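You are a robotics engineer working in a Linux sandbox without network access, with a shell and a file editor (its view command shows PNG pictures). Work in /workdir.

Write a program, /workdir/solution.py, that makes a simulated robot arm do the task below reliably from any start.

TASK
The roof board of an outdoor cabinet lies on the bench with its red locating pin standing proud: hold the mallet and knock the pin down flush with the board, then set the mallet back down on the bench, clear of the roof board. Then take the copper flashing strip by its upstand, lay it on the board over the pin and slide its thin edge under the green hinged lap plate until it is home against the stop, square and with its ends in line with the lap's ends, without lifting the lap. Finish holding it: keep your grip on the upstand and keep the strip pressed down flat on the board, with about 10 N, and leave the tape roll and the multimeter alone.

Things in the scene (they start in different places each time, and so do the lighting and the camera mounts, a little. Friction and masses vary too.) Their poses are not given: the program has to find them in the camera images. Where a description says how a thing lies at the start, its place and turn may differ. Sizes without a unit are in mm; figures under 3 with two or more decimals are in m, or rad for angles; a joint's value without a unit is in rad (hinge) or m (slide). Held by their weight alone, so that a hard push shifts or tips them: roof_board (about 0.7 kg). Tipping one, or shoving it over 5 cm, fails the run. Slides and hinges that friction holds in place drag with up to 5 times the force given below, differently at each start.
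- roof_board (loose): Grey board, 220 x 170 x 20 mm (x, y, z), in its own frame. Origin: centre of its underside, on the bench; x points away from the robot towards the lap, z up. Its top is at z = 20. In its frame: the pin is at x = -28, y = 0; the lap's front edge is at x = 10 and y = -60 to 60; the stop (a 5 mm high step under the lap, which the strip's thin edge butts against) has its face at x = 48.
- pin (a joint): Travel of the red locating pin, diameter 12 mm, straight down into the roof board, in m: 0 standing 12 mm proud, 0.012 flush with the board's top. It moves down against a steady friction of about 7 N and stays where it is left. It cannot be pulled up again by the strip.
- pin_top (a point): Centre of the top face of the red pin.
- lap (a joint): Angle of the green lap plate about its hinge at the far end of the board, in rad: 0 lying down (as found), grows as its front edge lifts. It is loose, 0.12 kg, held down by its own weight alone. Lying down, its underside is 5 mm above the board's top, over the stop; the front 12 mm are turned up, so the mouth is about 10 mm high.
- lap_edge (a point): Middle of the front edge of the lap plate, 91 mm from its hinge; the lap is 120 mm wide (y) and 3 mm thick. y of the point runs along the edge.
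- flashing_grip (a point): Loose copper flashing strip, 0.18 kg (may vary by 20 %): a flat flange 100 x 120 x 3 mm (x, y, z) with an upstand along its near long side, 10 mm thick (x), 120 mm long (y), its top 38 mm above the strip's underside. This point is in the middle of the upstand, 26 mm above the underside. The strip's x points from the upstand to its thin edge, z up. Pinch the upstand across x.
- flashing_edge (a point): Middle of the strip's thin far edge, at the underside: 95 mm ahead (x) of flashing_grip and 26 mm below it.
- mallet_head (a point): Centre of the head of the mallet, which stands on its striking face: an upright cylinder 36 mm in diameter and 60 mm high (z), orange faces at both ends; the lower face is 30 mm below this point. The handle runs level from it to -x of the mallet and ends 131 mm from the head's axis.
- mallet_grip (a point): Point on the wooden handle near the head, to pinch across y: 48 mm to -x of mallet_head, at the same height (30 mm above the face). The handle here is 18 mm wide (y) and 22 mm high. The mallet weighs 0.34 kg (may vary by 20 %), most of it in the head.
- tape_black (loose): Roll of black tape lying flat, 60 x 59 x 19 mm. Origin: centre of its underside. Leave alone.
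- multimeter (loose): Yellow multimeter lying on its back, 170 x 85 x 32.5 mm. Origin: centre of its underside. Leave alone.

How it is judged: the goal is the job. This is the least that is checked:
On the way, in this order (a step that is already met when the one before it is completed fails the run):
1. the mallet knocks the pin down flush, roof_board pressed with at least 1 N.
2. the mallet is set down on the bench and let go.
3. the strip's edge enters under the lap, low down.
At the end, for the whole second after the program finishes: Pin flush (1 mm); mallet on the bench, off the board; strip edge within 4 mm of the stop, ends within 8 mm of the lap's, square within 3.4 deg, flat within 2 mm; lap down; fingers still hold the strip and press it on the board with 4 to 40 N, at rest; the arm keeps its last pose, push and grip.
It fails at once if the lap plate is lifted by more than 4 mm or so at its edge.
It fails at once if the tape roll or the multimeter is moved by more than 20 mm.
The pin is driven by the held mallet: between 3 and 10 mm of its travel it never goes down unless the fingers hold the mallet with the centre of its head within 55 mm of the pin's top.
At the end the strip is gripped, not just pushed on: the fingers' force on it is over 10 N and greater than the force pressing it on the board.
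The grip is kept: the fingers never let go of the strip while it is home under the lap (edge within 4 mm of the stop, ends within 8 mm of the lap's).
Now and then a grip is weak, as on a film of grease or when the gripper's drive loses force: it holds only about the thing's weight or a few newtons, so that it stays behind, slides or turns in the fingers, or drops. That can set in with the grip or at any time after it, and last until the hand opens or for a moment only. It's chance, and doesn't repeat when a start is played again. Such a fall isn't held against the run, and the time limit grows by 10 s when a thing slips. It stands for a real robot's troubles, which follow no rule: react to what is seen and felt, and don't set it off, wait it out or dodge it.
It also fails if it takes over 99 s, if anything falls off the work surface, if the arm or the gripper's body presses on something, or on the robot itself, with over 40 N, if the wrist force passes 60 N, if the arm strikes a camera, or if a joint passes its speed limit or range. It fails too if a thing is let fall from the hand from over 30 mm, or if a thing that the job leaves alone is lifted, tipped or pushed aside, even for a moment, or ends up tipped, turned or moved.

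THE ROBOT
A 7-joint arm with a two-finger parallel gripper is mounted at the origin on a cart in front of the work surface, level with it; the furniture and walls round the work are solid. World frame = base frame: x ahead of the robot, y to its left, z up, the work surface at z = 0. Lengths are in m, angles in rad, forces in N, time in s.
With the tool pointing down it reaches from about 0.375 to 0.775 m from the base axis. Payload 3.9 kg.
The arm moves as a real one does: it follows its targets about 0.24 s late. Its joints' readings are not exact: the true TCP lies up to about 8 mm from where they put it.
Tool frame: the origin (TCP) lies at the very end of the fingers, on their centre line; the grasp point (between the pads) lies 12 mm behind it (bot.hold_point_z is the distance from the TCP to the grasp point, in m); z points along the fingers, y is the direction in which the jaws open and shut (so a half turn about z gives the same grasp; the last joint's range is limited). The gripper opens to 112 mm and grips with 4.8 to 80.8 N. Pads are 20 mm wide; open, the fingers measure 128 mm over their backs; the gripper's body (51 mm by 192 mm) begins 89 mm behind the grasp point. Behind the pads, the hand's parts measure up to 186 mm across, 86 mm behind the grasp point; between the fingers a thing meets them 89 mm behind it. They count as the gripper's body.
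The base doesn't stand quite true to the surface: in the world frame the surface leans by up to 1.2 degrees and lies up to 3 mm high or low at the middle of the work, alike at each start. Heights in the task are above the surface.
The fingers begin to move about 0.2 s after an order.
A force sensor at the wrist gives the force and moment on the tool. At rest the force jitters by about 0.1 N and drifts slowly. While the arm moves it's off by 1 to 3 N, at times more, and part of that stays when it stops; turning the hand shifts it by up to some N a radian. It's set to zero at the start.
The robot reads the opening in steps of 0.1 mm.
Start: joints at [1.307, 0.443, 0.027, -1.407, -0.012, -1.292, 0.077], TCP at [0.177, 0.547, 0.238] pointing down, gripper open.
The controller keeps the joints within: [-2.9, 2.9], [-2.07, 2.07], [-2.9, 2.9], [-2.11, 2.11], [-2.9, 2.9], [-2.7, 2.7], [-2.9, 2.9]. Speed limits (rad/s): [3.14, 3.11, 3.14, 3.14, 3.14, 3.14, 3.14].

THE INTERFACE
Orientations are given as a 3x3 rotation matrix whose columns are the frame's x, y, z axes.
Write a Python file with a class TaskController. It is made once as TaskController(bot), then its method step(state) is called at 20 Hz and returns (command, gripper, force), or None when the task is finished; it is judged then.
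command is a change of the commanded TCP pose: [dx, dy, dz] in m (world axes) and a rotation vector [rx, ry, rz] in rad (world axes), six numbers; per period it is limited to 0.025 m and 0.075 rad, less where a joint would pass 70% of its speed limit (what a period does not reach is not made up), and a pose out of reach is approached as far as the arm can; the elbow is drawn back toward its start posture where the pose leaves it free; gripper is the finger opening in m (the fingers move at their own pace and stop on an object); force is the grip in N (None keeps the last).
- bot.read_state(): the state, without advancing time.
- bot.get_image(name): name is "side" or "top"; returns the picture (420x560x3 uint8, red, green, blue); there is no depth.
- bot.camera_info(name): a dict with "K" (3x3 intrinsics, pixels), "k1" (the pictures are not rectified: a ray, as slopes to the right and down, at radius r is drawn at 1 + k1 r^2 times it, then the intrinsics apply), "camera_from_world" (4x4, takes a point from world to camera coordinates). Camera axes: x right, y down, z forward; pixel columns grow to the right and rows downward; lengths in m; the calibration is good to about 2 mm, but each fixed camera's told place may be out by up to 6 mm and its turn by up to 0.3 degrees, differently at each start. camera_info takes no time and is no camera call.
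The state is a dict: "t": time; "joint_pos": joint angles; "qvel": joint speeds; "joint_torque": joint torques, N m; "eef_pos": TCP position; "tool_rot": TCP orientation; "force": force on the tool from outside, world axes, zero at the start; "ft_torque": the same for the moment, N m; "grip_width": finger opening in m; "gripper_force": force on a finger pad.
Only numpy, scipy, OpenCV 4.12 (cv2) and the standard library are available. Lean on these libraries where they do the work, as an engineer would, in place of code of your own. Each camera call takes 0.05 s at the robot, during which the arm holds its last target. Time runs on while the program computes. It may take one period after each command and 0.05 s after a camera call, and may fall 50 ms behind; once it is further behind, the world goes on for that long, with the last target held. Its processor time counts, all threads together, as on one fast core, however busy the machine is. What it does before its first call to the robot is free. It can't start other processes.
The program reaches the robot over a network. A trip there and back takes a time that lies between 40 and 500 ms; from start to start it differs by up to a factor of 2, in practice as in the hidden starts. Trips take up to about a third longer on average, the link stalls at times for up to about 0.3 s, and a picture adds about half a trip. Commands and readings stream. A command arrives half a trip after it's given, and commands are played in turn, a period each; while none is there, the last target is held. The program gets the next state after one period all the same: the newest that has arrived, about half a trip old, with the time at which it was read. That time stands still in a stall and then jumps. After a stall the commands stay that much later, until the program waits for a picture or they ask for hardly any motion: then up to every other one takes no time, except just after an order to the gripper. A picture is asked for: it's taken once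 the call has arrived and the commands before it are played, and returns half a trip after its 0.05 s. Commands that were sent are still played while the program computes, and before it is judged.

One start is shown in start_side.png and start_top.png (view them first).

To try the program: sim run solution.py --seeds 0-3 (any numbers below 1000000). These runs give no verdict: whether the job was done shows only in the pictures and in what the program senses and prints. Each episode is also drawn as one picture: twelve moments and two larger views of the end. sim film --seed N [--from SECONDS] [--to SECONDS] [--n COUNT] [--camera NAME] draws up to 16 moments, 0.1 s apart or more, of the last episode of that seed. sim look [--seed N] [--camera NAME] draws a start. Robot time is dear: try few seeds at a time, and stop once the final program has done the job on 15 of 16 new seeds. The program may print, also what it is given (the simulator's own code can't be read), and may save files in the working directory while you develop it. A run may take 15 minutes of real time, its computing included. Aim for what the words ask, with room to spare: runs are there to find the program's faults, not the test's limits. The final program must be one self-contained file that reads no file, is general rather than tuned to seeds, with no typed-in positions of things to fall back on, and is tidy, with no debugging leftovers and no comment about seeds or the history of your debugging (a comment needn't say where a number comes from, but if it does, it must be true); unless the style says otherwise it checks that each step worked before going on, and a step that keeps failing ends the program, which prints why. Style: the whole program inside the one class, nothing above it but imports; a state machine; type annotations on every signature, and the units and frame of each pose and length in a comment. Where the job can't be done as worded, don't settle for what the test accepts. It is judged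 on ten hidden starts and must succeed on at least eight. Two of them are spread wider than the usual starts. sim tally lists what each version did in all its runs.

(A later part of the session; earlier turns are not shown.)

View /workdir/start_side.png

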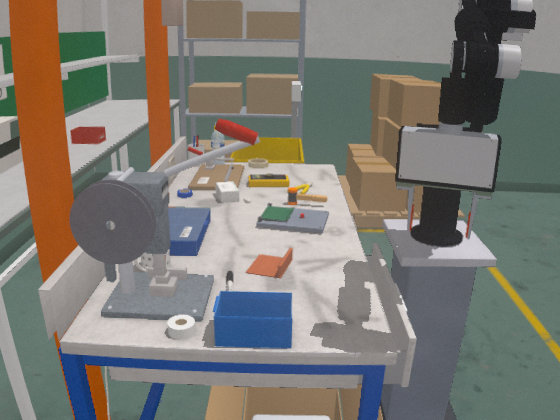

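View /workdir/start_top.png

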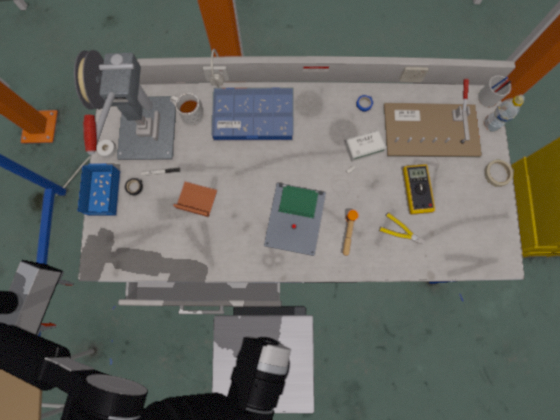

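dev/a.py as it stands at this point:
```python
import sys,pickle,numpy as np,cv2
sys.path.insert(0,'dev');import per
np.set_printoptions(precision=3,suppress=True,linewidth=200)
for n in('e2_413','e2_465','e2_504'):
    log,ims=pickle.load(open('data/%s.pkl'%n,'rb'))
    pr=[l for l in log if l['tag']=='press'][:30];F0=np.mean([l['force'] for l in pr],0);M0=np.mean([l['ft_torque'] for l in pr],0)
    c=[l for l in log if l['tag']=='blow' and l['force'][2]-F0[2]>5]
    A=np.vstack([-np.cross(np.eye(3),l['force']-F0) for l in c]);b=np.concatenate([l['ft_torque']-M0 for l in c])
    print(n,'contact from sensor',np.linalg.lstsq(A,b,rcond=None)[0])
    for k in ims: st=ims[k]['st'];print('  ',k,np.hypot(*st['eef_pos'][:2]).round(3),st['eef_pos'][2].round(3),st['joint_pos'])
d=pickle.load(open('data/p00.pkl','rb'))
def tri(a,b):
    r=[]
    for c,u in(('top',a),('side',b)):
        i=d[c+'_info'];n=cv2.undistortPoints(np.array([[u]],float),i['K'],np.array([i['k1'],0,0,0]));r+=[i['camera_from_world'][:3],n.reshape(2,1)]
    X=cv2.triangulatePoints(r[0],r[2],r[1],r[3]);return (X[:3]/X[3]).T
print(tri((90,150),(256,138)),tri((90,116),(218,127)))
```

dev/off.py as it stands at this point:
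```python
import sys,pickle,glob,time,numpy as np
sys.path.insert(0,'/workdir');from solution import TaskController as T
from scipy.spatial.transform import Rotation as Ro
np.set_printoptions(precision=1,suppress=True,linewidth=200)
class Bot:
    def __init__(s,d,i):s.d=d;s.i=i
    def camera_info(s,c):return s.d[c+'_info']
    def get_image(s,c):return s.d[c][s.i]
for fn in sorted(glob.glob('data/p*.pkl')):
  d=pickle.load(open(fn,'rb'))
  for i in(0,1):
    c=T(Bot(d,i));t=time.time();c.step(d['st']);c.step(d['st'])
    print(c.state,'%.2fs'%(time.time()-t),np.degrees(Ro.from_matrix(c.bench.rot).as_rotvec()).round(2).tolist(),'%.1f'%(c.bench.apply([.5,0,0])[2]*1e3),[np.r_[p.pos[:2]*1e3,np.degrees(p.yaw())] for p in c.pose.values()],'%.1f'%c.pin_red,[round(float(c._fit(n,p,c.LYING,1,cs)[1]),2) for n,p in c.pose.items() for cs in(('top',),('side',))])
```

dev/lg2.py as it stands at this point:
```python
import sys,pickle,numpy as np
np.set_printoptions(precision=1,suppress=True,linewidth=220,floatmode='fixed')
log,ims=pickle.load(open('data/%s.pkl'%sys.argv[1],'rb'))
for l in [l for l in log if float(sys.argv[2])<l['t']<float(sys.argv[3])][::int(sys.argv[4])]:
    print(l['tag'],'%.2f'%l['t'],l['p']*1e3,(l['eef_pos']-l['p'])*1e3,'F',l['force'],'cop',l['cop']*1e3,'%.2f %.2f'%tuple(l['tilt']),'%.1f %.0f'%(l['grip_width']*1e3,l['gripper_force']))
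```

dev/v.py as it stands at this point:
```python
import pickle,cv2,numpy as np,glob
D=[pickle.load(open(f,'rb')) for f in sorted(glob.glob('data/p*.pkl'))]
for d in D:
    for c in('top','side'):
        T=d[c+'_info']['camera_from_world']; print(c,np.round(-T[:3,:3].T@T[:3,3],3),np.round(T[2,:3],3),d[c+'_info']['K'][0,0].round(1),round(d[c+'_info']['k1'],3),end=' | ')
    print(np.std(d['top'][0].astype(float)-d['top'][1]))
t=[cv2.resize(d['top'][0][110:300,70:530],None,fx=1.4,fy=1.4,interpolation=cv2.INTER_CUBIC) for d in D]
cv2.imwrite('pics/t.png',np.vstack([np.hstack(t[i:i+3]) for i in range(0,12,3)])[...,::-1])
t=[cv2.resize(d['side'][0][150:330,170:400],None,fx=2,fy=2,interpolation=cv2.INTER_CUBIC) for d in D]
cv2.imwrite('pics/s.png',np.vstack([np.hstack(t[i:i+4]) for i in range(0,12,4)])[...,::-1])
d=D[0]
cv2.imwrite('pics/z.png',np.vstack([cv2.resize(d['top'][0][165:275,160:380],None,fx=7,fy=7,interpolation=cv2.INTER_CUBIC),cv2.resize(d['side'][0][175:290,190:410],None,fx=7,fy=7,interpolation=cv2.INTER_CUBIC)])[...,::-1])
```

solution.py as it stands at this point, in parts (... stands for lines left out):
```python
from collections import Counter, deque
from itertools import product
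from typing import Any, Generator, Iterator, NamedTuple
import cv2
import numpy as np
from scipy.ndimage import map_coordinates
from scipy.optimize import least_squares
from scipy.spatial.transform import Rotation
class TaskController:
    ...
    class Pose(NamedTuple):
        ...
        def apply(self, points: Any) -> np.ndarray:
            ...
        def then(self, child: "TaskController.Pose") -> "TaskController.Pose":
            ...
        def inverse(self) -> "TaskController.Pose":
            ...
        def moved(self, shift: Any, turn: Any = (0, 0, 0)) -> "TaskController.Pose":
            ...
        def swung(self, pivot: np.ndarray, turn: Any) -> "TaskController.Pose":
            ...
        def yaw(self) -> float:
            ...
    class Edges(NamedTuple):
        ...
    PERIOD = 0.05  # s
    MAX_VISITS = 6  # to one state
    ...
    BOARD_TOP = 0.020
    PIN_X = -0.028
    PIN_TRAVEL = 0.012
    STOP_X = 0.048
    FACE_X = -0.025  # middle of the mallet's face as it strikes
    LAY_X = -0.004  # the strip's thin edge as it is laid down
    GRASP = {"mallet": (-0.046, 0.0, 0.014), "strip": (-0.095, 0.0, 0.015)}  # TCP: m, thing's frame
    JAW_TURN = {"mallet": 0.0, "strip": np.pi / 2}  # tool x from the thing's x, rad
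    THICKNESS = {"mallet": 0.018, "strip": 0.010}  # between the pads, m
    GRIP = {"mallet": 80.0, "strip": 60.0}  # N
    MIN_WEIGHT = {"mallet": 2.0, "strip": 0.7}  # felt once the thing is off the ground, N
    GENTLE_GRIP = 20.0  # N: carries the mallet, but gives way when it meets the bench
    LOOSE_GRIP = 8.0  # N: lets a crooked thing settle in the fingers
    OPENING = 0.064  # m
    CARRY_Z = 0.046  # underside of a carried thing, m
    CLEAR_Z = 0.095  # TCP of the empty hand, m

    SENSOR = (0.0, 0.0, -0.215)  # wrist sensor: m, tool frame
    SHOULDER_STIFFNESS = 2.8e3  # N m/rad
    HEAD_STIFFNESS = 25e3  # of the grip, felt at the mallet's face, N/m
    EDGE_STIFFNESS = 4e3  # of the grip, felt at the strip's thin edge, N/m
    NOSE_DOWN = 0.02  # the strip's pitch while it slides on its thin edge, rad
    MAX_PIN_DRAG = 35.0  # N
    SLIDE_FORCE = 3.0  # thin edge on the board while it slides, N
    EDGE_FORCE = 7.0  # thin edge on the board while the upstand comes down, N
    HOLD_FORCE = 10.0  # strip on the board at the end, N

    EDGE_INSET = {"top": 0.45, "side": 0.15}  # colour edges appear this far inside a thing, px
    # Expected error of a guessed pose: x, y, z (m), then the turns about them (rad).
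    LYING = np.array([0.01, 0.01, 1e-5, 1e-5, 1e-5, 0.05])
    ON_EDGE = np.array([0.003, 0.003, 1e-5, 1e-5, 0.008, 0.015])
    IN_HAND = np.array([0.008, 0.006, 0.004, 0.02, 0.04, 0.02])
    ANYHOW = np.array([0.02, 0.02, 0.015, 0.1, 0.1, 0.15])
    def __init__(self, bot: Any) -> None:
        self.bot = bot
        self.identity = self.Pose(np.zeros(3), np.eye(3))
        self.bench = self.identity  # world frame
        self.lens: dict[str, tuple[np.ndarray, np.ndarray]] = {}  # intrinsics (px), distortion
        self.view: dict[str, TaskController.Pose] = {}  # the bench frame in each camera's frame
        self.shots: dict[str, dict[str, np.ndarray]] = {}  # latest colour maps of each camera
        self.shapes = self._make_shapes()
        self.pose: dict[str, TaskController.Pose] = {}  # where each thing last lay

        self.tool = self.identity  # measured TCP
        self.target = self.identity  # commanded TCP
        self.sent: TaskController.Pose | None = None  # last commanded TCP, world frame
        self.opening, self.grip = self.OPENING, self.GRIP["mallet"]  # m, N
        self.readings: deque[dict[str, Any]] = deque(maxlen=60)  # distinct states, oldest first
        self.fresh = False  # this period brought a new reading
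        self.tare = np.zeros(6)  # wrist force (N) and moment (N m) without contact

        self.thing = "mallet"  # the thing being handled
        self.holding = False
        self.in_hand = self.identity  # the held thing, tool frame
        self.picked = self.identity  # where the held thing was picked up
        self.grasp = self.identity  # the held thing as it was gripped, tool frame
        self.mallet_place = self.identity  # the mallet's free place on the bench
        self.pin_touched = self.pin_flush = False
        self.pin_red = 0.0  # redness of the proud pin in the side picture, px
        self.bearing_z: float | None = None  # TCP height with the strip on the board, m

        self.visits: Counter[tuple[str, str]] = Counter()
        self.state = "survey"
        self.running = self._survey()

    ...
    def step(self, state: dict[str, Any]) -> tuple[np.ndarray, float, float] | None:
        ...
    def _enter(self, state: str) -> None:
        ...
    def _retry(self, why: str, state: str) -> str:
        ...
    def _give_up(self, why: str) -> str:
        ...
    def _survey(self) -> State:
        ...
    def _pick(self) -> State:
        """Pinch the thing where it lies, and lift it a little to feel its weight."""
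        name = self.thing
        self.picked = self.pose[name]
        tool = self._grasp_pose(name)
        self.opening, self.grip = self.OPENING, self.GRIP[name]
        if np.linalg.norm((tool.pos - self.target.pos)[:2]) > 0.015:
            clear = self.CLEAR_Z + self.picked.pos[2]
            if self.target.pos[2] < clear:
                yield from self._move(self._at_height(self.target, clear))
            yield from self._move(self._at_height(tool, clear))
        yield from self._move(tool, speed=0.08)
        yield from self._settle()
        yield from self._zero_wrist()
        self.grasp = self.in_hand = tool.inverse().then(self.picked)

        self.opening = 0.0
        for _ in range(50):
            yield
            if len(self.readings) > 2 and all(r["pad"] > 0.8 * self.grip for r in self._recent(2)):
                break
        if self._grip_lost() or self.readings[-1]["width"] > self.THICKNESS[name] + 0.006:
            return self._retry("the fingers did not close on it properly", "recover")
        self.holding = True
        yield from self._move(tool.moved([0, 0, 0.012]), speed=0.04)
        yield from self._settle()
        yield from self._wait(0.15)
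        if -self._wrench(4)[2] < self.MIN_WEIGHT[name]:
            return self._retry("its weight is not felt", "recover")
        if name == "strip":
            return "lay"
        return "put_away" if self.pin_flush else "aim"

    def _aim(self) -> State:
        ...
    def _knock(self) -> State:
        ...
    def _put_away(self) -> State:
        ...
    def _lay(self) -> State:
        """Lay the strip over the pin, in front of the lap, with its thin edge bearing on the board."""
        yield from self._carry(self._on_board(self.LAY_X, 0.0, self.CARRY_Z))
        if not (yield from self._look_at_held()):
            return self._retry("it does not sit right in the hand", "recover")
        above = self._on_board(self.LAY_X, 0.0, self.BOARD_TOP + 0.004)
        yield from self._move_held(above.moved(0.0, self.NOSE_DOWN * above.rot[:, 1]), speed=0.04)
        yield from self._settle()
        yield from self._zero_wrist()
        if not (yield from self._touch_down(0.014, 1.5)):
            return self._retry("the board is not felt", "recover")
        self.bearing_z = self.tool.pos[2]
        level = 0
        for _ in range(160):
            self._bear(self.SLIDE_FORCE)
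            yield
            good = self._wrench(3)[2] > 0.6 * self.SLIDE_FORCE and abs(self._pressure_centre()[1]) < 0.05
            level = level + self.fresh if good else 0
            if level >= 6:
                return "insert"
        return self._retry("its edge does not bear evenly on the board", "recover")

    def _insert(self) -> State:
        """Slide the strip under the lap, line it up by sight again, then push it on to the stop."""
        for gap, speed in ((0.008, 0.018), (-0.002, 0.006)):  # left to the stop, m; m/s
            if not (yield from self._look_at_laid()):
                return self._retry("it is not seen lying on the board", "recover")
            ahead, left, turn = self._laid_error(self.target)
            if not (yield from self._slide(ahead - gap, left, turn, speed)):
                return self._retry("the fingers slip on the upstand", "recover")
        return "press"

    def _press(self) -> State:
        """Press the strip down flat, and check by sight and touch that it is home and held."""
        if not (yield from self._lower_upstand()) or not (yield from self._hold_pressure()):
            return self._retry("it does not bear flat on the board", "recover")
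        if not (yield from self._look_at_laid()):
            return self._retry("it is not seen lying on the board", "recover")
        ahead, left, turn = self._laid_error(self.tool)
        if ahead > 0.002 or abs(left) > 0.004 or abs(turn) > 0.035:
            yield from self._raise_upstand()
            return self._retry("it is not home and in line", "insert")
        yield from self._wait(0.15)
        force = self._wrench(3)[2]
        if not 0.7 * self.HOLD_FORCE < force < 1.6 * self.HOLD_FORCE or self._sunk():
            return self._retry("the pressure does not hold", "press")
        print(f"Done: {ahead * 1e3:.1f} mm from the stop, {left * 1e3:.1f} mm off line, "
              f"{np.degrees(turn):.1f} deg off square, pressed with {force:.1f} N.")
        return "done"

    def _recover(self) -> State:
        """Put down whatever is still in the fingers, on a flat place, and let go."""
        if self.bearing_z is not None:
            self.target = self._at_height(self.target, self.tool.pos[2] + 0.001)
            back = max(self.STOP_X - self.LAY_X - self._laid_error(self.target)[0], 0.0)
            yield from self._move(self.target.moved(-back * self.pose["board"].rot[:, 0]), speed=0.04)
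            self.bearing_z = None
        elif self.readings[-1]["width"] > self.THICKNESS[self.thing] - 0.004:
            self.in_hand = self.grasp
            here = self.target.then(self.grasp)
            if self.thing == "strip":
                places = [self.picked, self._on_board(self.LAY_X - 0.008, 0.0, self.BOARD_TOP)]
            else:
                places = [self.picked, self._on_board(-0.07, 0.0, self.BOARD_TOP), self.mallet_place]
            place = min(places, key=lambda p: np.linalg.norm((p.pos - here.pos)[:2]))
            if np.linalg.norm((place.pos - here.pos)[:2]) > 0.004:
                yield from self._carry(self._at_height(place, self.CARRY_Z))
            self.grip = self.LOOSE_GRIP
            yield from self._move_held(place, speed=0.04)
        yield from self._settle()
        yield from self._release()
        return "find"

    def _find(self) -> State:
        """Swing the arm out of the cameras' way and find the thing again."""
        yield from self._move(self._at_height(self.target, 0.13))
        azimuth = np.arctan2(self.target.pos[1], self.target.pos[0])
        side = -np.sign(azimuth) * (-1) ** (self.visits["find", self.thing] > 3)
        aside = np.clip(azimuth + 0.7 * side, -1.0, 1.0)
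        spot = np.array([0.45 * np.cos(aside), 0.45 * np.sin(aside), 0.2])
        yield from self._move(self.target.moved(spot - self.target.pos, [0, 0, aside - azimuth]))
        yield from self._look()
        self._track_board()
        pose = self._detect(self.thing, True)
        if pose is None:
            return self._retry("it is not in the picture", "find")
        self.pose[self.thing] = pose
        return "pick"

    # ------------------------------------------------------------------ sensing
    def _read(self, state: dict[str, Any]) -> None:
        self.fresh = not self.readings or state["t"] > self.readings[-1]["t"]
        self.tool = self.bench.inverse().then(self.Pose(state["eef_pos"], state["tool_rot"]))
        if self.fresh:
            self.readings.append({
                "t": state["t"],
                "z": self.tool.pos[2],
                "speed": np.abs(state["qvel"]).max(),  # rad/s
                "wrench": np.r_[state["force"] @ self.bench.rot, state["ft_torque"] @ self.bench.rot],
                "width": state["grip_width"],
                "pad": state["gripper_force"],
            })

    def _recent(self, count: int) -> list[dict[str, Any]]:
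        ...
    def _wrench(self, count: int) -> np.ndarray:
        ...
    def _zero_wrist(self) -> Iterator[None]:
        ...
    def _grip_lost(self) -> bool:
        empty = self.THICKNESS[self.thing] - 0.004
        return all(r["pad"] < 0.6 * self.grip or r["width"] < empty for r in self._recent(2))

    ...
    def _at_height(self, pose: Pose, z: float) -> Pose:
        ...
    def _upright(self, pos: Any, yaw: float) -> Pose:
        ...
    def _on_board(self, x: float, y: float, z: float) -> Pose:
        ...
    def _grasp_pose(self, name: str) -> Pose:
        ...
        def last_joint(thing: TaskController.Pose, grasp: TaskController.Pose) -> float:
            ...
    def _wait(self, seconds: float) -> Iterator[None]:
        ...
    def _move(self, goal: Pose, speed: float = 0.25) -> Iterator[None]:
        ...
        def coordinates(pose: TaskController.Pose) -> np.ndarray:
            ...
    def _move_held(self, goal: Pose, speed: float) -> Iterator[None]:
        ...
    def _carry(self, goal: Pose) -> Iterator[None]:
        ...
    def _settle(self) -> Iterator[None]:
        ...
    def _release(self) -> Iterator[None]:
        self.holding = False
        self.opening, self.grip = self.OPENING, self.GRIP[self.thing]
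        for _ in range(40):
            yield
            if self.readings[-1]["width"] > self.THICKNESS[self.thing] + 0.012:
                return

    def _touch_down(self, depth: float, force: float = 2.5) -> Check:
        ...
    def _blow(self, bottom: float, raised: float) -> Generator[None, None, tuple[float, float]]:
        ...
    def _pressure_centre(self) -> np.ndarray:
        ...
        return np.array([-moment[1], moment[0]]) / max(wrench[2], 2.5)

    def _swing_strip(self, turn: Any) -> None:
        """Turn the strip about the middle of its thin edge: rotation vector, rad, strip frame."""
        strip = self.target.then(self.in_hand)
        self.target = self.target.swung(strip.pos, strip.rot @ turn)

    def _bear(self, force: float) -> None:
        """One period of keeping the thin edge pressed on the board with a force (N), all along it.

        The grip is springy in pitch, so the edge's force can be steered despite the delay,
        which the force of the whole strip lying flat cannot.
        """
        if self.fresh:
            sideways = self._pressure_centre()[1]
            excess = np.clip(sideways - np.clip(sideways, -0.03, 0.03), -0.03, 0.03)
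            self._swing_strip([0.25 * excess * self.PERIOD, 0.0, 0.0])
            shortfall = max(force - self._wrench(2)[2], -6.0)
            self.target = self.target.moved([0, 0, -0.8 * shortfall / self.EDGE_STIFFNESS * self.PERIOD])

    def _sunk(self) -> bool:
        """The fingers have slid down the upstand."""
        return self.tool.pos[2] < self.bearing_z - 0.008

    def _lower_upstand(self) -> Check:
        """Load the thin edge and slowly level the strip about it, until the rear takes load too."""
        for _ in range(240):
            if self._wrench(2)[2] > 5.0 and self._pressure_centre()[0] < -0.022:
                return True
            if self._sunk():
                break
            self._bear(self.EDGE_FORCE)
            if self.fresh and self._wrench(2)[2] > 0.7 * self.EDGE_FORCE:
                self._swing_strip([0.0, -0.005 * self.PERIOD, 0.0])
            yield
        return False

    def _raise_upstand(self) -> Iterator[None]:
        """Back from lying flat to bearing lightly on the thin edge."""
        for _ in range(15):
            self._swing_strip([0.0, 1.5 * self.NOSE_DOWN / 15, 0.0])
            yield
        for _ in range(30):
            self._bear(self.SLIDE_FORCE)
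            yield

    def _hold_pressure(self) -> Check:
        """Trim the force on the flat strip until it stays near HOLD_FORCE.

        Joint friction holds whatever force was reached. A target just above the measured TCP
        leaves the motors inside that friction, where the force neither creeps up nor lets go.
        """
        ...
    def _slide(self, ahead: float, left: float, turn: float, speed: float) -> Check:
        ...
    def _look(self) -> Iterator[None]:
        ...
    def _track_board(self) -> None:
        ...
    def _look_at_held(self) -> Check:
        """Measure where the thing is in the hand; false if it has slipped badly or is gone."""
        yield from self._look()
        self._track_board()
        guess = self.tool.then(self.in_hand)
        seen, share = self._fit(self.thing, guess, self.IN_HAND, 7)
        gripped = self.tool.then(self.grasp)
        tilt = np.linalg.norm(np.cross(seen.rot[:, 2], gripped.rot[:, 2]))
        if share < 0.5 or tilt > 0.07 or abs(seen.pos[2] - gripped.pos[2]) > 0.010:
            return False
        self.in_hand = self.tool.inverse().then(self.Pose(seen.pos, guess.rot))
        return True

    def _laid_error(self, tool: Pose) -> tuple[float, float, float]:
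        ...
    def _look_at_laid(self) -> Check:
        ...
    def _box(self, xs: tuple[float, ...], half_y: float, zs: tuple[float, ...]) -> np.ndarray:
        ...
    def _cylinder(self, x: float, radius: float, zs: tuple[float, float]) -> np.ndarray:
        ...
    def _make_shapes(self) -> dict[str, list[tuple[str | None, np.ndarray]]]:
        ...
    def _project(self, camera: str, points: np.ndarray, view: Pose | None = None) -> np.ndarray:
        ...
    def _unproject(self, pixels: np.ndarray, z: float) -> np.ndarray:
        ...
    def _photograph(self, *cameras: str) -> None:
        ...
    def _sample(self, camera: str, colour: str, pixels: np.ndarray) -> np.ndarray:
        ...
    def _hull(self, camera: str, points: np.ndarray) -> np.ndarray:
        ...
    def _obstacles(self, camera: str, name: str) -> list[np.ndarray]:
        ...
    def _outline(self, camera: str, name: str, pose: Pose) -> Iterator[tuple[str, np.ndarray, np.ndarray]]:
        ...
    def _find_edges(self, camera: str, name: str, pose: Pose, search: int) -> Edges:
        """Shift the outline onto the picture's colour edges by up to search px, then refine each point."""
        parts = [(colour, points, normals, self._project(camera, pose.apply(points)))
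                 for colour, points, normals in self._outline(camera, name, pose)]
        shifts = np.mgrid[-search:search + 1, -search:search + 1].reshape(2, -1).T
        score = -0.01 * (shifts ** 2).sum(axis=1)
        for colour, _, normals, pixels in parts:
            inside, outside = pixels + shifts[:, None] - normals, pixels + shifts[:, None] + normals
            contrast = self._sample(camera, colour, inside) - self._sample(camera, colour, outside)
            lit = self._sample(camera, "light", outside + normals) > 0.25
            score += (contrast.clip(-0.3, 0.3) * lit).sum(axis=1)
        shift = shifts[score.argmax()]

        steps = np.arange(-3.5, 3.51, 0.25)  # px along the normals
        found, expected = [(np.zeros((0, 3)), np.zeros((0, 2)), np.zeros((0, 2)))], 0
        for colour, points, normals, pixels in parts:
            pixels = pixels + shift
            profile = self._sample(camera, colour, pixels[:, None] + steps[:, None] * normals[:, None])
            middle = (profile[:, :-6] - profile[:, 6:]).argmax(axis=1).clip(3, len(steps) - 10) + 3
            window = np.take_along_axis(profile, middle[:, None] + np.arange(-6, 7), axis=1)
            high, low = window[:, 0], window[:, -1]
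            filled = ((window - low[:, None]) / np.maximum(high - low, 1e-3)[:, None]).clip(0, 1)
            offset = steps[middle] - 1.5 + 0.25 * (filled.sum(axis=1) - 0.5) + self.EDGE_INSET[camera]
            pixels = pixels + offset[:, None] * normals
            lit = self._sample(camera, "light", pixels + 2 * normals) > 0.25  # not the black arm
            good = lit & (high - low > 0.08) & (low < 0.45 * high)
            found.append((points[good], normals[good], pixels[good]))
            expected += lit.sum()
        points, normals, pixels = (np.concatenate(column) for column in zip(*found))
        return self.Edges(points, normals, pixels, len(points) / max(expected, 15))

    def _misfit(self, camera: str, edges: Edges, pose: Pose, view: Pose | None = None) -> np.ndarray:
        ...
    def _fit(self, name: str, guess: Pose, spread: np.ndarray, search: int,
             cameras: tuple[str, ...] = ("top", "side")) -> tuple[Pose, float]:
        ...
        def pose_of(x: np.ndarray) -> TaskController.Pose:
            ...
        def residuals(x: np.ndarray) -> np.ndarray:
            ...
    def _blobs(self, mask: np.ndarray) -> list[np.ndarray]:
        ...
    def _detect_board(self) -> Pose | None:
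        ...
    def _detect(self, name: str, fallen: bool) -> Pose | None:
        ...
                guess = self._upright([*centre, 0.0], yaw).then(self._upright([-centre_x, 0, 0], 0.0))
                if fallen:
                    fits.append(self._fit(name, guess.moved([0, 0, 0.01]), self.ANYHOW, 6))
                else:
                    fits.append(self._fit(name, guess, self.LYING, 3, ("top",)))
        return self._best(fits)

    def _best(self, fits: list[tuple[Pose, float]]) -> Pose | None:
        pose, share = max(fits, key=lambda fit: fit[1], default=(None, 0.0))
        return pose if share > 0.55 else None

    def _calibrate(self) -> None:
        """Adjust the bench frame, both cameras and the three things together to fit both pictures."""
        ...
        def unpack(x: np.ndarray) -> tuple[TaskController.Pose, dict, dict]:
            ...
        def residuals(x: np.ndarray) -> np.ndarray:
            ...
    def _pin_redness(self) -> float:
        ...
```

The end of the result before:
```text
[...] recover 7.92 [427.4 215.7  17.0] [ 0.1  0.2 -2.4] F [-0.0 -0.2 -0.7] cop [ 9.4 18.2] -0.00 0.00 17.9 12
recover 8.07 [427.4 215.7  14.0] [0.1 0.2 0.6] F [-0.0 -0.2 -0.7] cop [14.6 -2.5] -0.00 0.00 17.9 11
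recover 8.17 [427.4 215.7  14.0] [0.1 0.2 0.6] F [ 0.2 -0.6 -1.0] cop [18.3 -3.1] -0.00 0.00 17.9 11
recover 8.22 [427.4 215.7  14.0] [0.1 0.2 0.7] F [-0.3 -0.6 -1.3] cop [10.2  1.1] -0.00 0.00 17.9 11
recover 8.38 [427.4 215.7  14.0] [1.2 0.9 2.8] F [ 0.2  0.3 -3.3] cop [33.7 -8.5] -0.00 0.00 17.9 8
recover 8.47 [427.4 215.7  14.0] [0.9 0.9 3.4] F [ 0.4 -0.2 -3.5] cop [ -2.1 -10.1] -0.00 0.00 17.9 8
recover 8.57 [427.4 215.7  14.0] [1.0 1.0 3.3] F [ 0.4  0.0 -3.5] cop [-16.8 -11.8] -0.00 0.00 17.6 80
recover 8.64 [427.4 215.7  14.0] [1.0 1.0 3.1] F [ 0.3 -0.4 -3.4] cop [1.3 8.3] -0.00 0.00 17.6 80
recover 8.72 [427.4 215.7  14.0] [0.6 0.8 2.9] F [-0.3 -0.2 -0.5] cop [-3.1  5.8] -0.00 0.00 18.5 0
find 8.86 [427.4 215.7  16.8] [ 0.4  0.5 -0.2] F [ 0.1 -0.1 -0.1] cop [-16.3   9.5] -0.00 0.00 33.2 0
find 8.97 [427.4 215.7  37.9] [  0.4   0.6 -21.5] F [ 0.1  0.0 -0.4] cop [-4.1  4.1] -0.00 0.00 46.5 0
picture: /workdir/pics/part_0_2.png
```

```bash
cd /workdir; cat > dev/fits.py <<'E'
import sys,pickle,numpy as np,cv2
sys.path.insert(0,'/workdir');sys.dont_write_bytecode=True
from solution import TaskController as T
from scipy.spatial.transform import Rotation as Ro
np.set_printoptions(precision=1,suppress=True,linewidth=200)
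class Bot:
    def get_image(s,c):return s.ims[c]
def load(f):
    b=Bot();b.ims=f['ims'];c=T(b);P=T.Pose
    c.view={k:P(*v) for k,v in f['view'].items()};c.lens=f['lens'];c.tool=P(*f['tool']);c.readings.append({'width':f['width']});c.pose['board']=P(*f['board']);c.bearing_z=f['bz'];c.shapes['board'].pop();c._photograph('top','side');return c
def tile(c,f,pose,Z=5,h=32):
    out=[]
    for cam in('top','side'):
        u=c._project(cam,pose.apply([[-.03,0,.015]]))[0].round();o=u-h+.5
        im=cv2.resize(cv2.getRectSubPix(f['ims'][cam],(2*h,2*h),tuple(u)),None,fx=Z,fy=Z,interpolation=cv2.INTER_CUBIC)
        for n,p in((f['name'],pose),('board',c.pose['board'])):
            for _,q in c.shapes[n]: cv2.polylines(im,[((c._hull(cam,p.apply(q))-o+.5)*Z).astype(np.int32)],True,(0,0,255))
        for q in c._find_edges(cam,f['name'],pose,0).pixels: cv2.circle(im,tuple(((q-o+.5)*Z).astype(int).tolist()),1,(255,255,0),-1)
        cv2.putText(im,'%s %.0f'%(f['state'],f['t']),(3,14),0,.5,(255,0,255),1);out.append(im[...,::-1])
    return np.hstack(out)
if __name__=='__main__':
    t=[]
    for n in sys.argv[2:]:
        for f in pickle.load(open('data/%s.pkl'%n,'rb'))[1]:
            if f['name']!='board' and f['state'] in sys.argv[1].split(','):
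                c=load(f);t.append(tile(c,f,T.Pose(*f['pose'])))
    t=t[:15]
    while len(t)%3:t.append(t[0]*0)
    cv2.imwrite('pics/z.png',np.vstack([np.hstack(t[i:i+3]) for i in range(0,len(t),3)]))
E
python3 dev/fits.py aim,lay,insert,press r468_195 r508_188 r417_287;  python3 dev/lg2.py r474_151 36 53 1 | awk '{if($NF!=p)print; p=$NF}'
```

View /workdir/pics/z.png

```text
pick 37.17 [ 487.1 -233.8   15.0] [0.3 0.3 0.7] F [-0.1 -0.3  3.0] cop [-9.7 16.0] -0.00 -0.00 9.7 60
lay 42.56 [489.9 -34.7  43.4] [ 0.4 -0.6 13.0] F [-4.3 -0.4 -1.2] cop [323.9 125.9] -1.15 0.00 9.7 53
lay 42.61 [489.9 -34.7  43.4] [-0.2  0.4 10.2] F [-3.6 -0.2 -0.9] cop [326.3 106.6] -1.15 0.00 9.7 50
```

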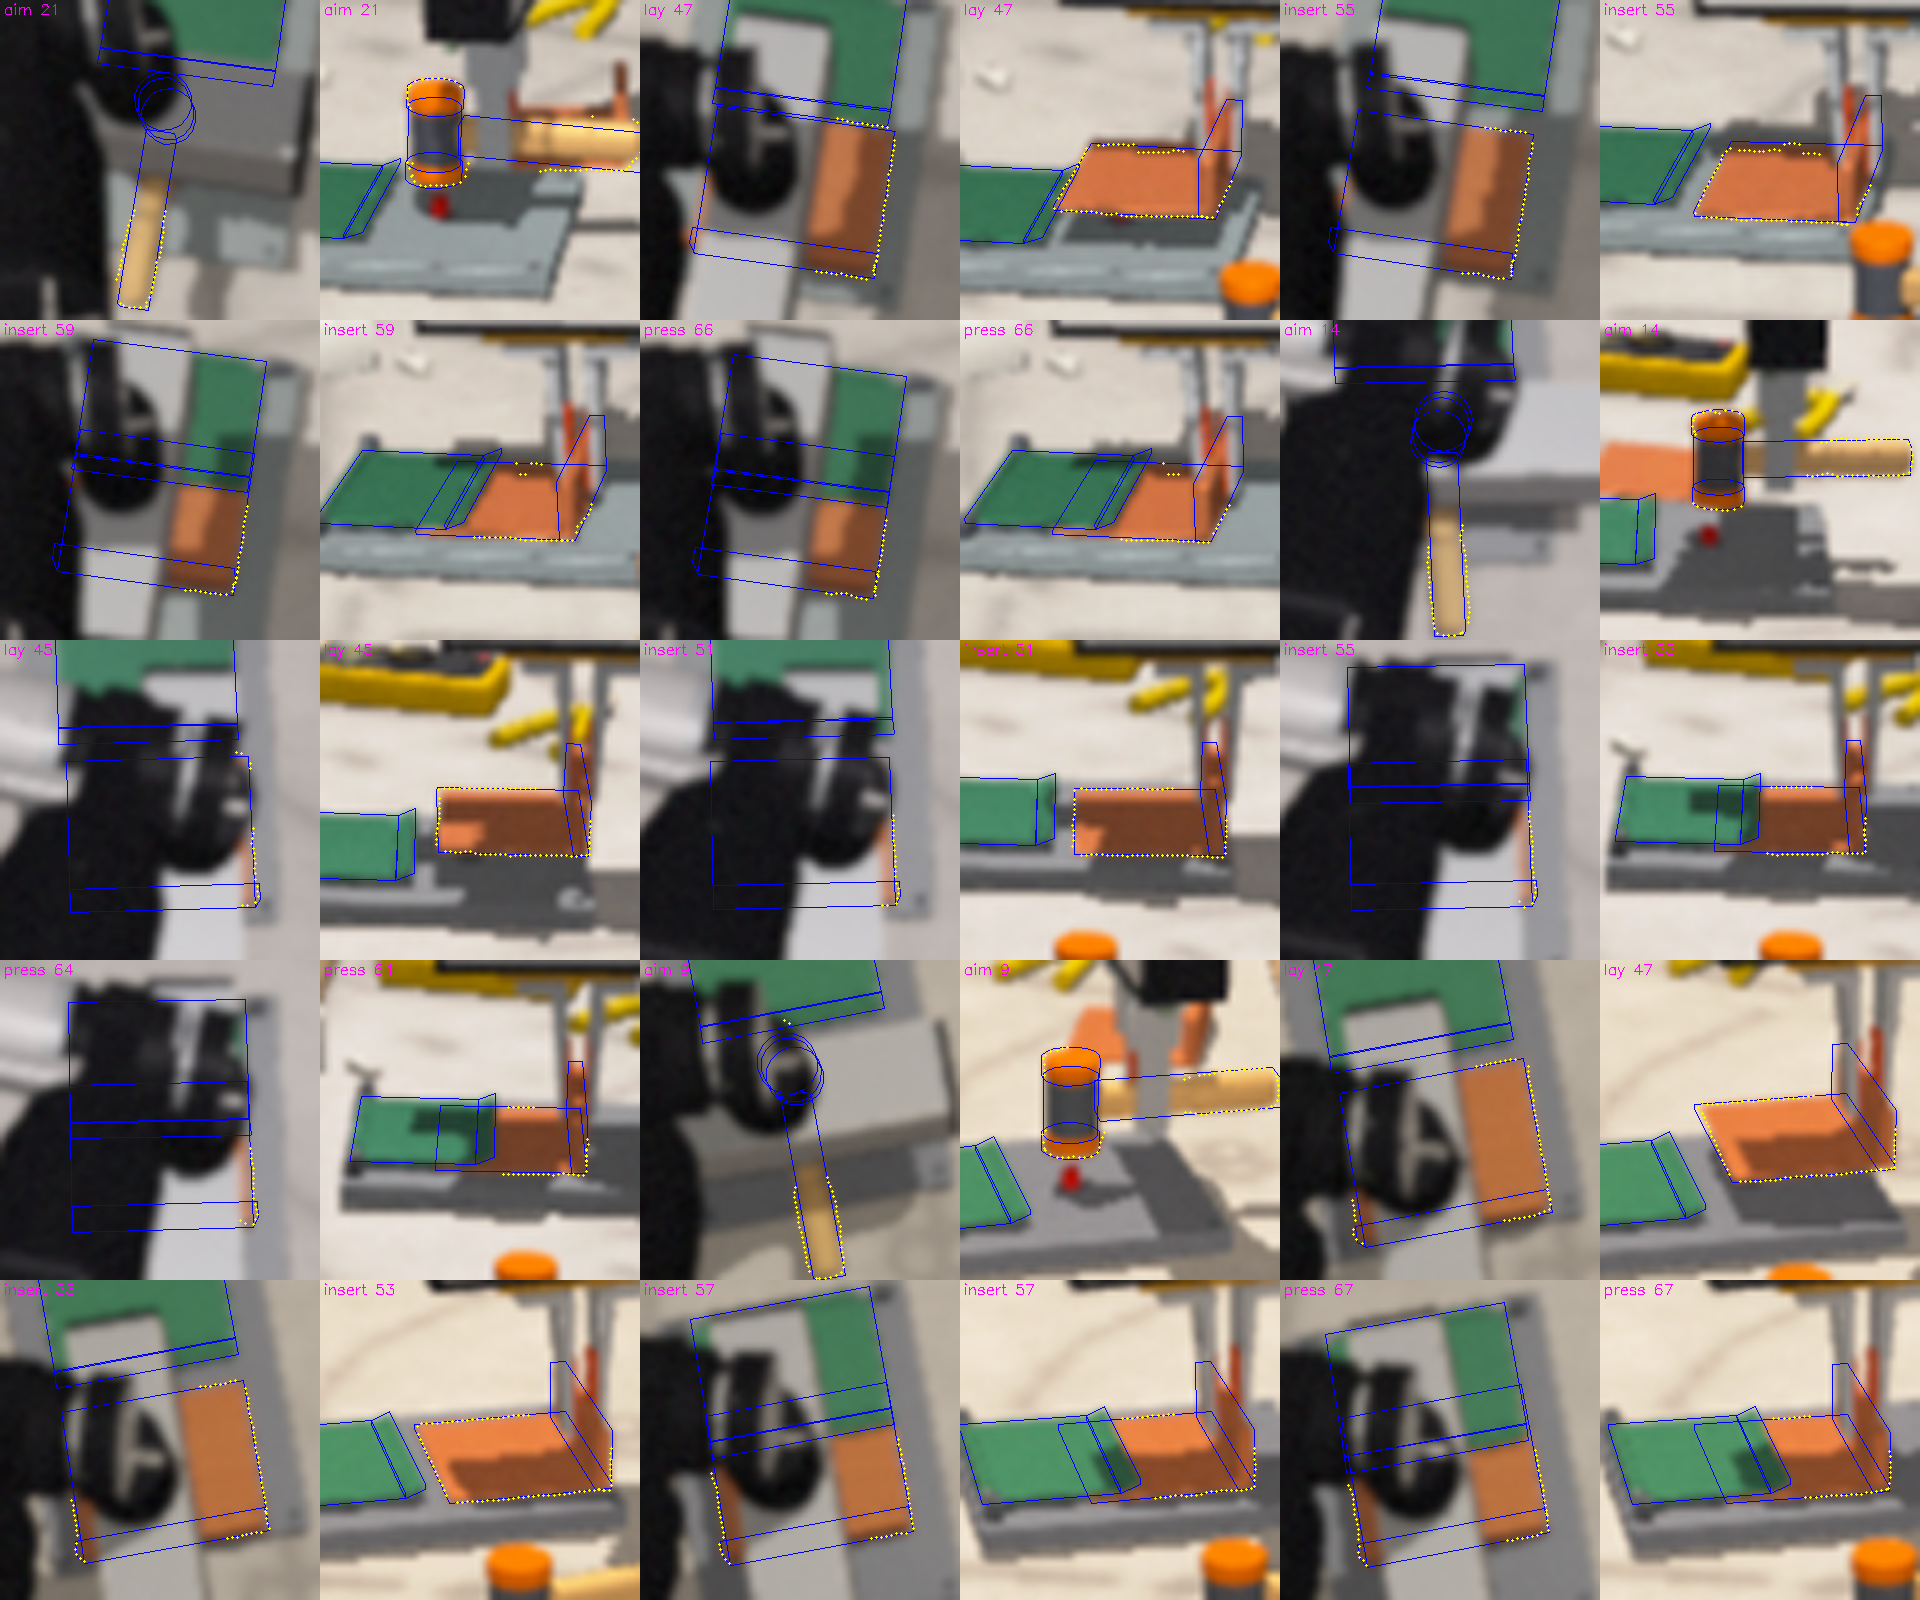

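```bash
cd /workdir; cat > dev/ed.py <<'E'
import re
s=open('/workdir/solution.py').read()
def rep(a,b):
    global s
    assert s.count(a)==1,(s.count(a),a)
    s=s.replace(a,b)
def method(name,new):
    global s
    m=re.search(r'    def %s\(.*?(?=\n    def |\n    # -----|\Z)'%name,s,re.S);assert m,name
    s=s[:m.start()]+(new.strip('\n')+'\n' if new else '')+s[m.end()+(0 if new else 1):]
def save(): open('/workdir/solution.py','w').write(s)
E
python3 - <<'E'
import sys;sys.path.insert(0,'dev')
from ed import *
rep("NOSE_DOWN = 0.02 ","NOSE_DOWN = 0.016 ")
rep("EDGE_FORCE = 7.0  # thin edge on the board while the upstand comes down, N","EDGE_FORCE = 6.0  # thin edge on the board while the upstand comes down, N")
rep("(-0.002, 0.006)","(-0.0015, 0.006)")
rep('r["pad"] < 0.6 * self.grip','r["pad"] < 0.9 * self.grip')
rep('''            if len(self.readings) > 2 and all(r["pad"] > 0.8 * self.grip for r in self._recent(2)):
                break
''','''            widths = [r["width"] for r in self._recent(4)]
            if widths[-1] < self.OPENING - 0.01 and np.ptp(widths) < 0.0005:
                break
''')
rep('''        self.opening, self.grip = self.OPENING, self.GRIP[self.thing]
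        for _''','''        self.opening = self.OPENING
        for _''')
method('_lower_upstand','''
    def _lower_upstand(self) -> Check:
        """Sink slowly, levelling the strip once its edge is loaded, until the upstand's foot bears too."""
        def moment() -> float:
            """Of the pressure about the thin edge, N m."""
            return -self._pressure_centre()[0] * max(self._wrench(3)[2], 2.5)

        unloaded = float(np.clip(moment(), -0.05, 0.1))
        for _ in range(260):
            force = self._wrench(2)[2]
            if force > 5.0 and moment() - unloaded > 0.22 or force > 2 * self.HOLD_FORCE:
                self.lowest_z = self.tool.pos[2] - 0.002
                return True
            if self._sunk():
                break
            if self.fresh and force < self.EDGE_FORCE:
                self.target = self.target.moved([0, 0, -0.0008 * self.PERIOD])
            elif self.fresh:
                self._swing_strip([0.0, -0.005 * self.PERIOD, 0.0])
            self._level_edge()
            yield
        return False
''')
rep('''    def _bear(self''','''    def _level_edge(self) -> None:
        """One period of rolling the strip away from a corner that bears alone."""
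        sideways = self._pressure_centre()[1]
        excess = np.clip(sideways - np.clip(sideways, -0.03, 0.03), -0.03, 0.03)
        self._swing_strip([0.25 * excess * self.PERIOD * self.fresh, 0.0, 0.0])

    def _bear(self''')
rep('''        if self.fresh:
            sideways = self._pressure_centre()[1]
            excess = np.clip(sideways - np.clip(sideways, -0.03, 0.03), -0.03, 0.03)
            self._swing_strip([0.25 * excess * self.PERIOD, 0.0, 0.0])
''','''        self._level_edge()
        if self.fresh:
''')
rep("self.bearing_z = self.tool.pos[2]\n        level","self.lowest_z = self.tool.pos[2] - 0.008\n        level")
rep("self.bearing_z - 0.008","self.lowest_z")
rep("self.bearing_z: float | None = None  # TCP height with the strip on the board, m","self.lowest_z: float | None = None  # with the strip on the board: the TCP can't be lower, m")
import ed;ed.s=ed.s.replace("bearing_z","lowest_z")
method('_recover','''
    def _recover(self) -> State:
        """Put down whatever is still in the fingers on a flat place, let go, and look for it there."""
        place = None
        if self.lowest_z is not None:
            # Draw the strip out from under the lap before letting go of it.
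            self.target = self._at_height(self.target, self.tool.pos[2] + 0.001)
            back = max(self.STOP_X - self.LAY_X - self._laid_error(self.target)[0], 0.0)
            yield from self._move(self.target.moved(-back * self.pose["board"].rot[:, 0]), speed=0.04)
            place = self._at_height(self.target.then(self.in_hand), self.BOARD_TOP)
            self.lowest_z = None
        elif self.readings[-1]["width"] > self.THICKNESS[self.thing] - 0.004:
            here = self.target.then(self.in_hand)
            if self.thing == "strip":
                places = [self.picked, self._on_board(self.LAY_X - 0.008, 0.0, self.BOARD_TOP)]
            else:
                places = [self.picked, self._on_board(-0.06, 0.0, self.BOARD_TOP), self.mallet_place]
            place = min(places, key=lambda p: np.linalg.norm((p.pos - here.pos)[:2]))
            self.in_hand = self.grasp
            if np.linalg.norm((place.pos - here.pos)[:2]) > 0.004:
                yield from self._carry(self._at_height(place, self.CARRY_Z))
            self.grip = self.LOOSE_GRIP
            yield from self._move_held(place, speed=0.04)
        yield from self._settle()
        yield from self._release()
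        if place is None:
            return "find"
        yield from self._look()
        self._track_board()
        seen, share = self._fit(self.thing, self._upright(place.pos, place.yaw()), self.LYING, 5)
        if share < 0.7 or place.rot[2, 2] < 0.999:
            return "find"
        self.pose[self.thing] = seen
        return "pick"
''')
rep('''        self.pose[self.thing] = pose
        return "pick"

    # ---''','''        self.pose[self.thing] = self._flatten(pose)
        return "pick"

    # ---''')
rep('''    def _best(''','''    def _flatten(self, pose: Pose) -> Pose:
        """A thing seen nearly flat on the bench or the board is flat on it."""
        level = self.BOARD_TOP * (pose.pos[2] > self.BOARD_TOP / 2)
        tilt = np.linalg.norm(pose.rot[:2, 2])
        if tilt > {"mallet": 0.15, "strip": 0.045}[self.thing] or abs(pose.pos[2] - level) > 0.007:
            return pose
        return self._fit(self.thing, self._upright([*pose.pos[:2], level], pose.yaw()), self.LYING, 2)[0]

    def _best(''')
rep("if share < 0.5 or tilt","if share < 0.4 or tilt")
rep('''            middle = (profile[:, :-6] - profile[:, 6:]).argmax''','''            purity = profile / (self._sample(camera, "light", line) + 0.15)  # little changed by shadows
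            middle = (purity[:, :-6] - purity[:, 6:]).argmax''')
rep('''            profile = self._sample(camera, colour, pixels[:, None] + steps[:, None] * normals[:, None])
''','''            line = pixels[:, None] + steps[:, None] * normals[:, None]
            profile = self._sample(camera, colour, line)
''')
rep('''            expected += lit.sum()
''','''            expected += (lit & (good | (profile[:, -1] < 0.12))).sum()  # not against its own colour
''')
save()
E
sed -i 's/s.bearing_z/s.lowest_z/' dev/w.py; sed -i 's/c.bearing_z/c.lowest_z/' dev/fits.py
cat > dev/refit.py <<'E'
import sys;sys.path.insert(0,'dev')
from fits import *
for n in sys.argv[1:]:
    for f in pickle.load(open('data/%s.pkl'%n,'rb'))[1]:
        if f['name']!='board' and f['state']!='find':
            c=load(f);g=T.Pose(*f['guess']);p,sh=c._fit(f['name'],g,f['spread'],f['search']);p2,_=c._fit(f['name'],g,f['spread'],f['search'],('side',))
            print(n,f['state'],f['name'],(p.pos-f['pose'][0])*1e3,'%.2f -> %.2f'%(f['share'],sh),'side only',(p2.pos-p.pos)*1e3)
E
python3 dev/refit.py r468_195 r508_188 r417_287 r474_151; python3 dev/off.py | sed 's/array//g' | awk 'NR%2' | cut -c1-250
```

```text
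r468_195 aim mallet [ 0.  -0.1 -0.1] 0.53 -> 0.61 side only [-0.3 -2.7 -1.1]
r468_195 knock mallet [-0.3  0.  -0.2] 0.69 -> 0.93 side only [0.1 1.3 0.4]
r468_195 lay strip [-0.6 -0.3  0.9] 0.91 -> 0.96 side only [0.1 8.6 2.7]
r468_195 insert strip [ 0.  -0.2 -0. ] 0.82 -> 1.00 side only [0.4 1.8 0. ]
r468_195 insert strip [-0.1 -0.2 -0. ] 0.95 -> 1.00 side only [0.6 1.2 0. ]
r468_195 press strip [-0.  -0.2  0. ] 0.92 -> 1.00 side only [0.4 2.1 0. ]
r508_188 aim mallet [-0. -0. -0.] 0.91 -> 1.00 side only [-0.2  5.8  2. ]
r508_188 knock mallet [-0.1  0.1  0. ] 0.87 -> 0.98 side only [0.2 0.9 0.5]
r508_188 lay strip [ 0.   0.1 -0.3] 1.00 -> 1.00 side only [-0.9  5.3  1.8]
r508_188 insert strip [-0.1 -0.  -0. ] 1.00 -> 1.00 side only [-0.1  0.9  0. ]
r508_188 insert strip [-0.  0. -0.] 1.00 -> 1.00 side only [-0.2  2.5  0. ]
r508_188 press strip [-0.1  0.   0. ] 1.00 -> 1.00 side only [-0.8  2.5  0. ]
r417_287 aim mallet [-0.1  0.  -0. ] 0.88 -> 0.94 side only [-0.7 -3.9 -1.5]
r417_287 knock mallet [-0.   0.1 -0. ] 0.86 -> 0.97 side only [-0.2 -0.3 -0.3]
r417_287 lay strip [-0.2 -0.4 -0.2] 0.92 -> 0.95 side only [-0.8  4.2  1.4]
r417_287 insert strip [-0.1 -0.3 -0. ] 1.00 -> 1.00 side only [-0.2  1.4  0. ]
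r417_287 insert strip [-0.3 -0.3 -0. ] 1.00 -> 1.00 side only [0.2 0.4 0. ]
r417_287 press strip [-0.4 -0.3 -0. ] 1.00 -> 1.00 side only [0.4 0.5 0. ]
r474_151 aim mallet [-0.1 -0.3 -0.2] 0.77 -> 0.82 side only [-0.6  3.1  1. ]
r474_151 knock mallet [-0.1 -0.3 -0.1] 0.74 -> 0.93 side only [-0.1  1.2  0.4]
r474_151 lay strip [-0.  -0.3 -0.2] 1.00 -> 1.00 side only [-0.8  6.2  2. ]
r474_151 insert strip [-0.  -0.2 -0. ] 1.00 -> 1.00 side only [0.5 2.1 0. ]
r474_151 insert strip [-0.1 -0.2 -0. ] 1.00 -> 1.00 side only [0.9 1.2 0. ]
r474_151 lay strip [ 0.1 -0.3 -0.4] 1.00 -> 1.00 side only [0.3 2.2 0.5]
r474_151 insert strip [-0.  -0.2 -0. ] 1.00 -> 1.00 side only [0.5 1.9 0. ]
r474_151 insert strip [-0.2 -0.2 -0. ] 1.00 -> 1.00 side only [0.9 1.  0. ]
r474_151 press strip [-0.1 -0.1 -0. ] 1.00 -> 1.00 side only [0.4 2.2 0. ]
pick 0.23s [-0.66, -0.3, 0.0] -1.1 [([585.9, -59. , -11.3]), ([473.9, 150.9, -43.8]), ([ 578. , -206.8,   16.5])] 11.8 [0.94, 0.95, 0.93, 0.98, 0.99, 0.77]
pick 0.22s [-0.46, -0.68, 0.0] -1.2 [([572.6,  13. ,  -9.4]), ([468.6, 195.2, -25.8]), ([ 516.9, -171.3,   -3. ])] 14.3 [0.95, 0.96, 0.92, 0.97, 1.0, 1.0]
pick 0.21s [-0.7, -0.59, 0.0] 0.2 [([464.4,  65. ,  10. ]), ([417.7, 287.3,  21.1]), ([ 423.6, -281. ,  -10.5])] 14.5 [0.95, 0.95, 0.99, 0.92, 0.99, 1.0]
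pick 0.24s [-1.05, -0.57, 0.0] 0.2 [([ 524. , -120.7,    1.9]), ([508.3, 188.1, -24.3]), ([ 591.2, -328. ,   -9.3])] 10.0 [0.96, 0.93, 0.95, 0.97, 0.99, 0.99]
pick 0.22s [-0.56, -0.85, 0.0] -0.8 [([567.7, -50.8,  -4.9]), ([ 502.6, -362.6,  -15.5]), ([453.2, 342.1, -19.2])] 10.7 [0.96, 0.95, 0.93, 0.88, 0.97, 0.97]
pick 0.21s [-0.84, -0.75, 0.0] -0.1 [([482.2, -86.4,  -2.8]), ([ 576.1, -292.4,   22. ]), ([644.7, 169.5, -18.7])] 12.6 [0.97, 0.95, 0.93, 0.94, 1.0, 1.0]
pick 0.23s [-0.55, -0.57, 0.0] -1.9 [([589. ,  -0.3,  -9.7]), ([410.3, 308.2,  14. ]), ([ 556.8, -227.6,    6.8])] 9.3 [0.96, 0.94, 0.94, 0.92, 0.99, 0.98]
pick 0.23s [-0.69, -0.83, 0.0] -1.0 [([584.5,  23.1,  -6.2]), ([469.2, 395.1,   4.6]), ([ 588.3, -210. ,    3.8])] 12.1 [0.94, 0.93, 0.94, 0.89, 0.99, 0.97]
pick 0.25s [-0.65, -0.85, 0.0] 0.2 [([483.7,  12.7, -10.7]), ([ 579.7, -233.5,   22.3]), ([479.1, 289. , -17.8])] 12.3 [0.93, 0.94, 0.97, 1.0, 1.0, 1.0]
pick 0.21s [-0.67, -0.65, 0.0] -0.8 [([596. , -56. ,  -8.3]), ([398.9, 366.5,  -0.8]), ([ 554.9, -277.7,   15.7])] 5.9 [0.94, 0.93, 0.97, 0.95, 1.0, 0.96]
pick 0.22s [-0.75, -0.49, 0.0] 0.6 [([476.9,  -4.2,   6.6]), ([ 486.4, -219.6,    9.2]), ([526.1, 290.6,  -2.2])] 9.0 [0.95, 0.96, 0.99, 0.99, 0.99, 0.86]
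pick 0.23s [-0.48, -0.25, 0.0] -1.6 [([ 518.7, -113.7,    6.4]), ([ 525.1, -313.2,   -9.2]), ([660.2, 192.5,  -7. ])] 6.8 [0.96, 0.96, 0.97, 0.94, 0.99, 0.96]
```

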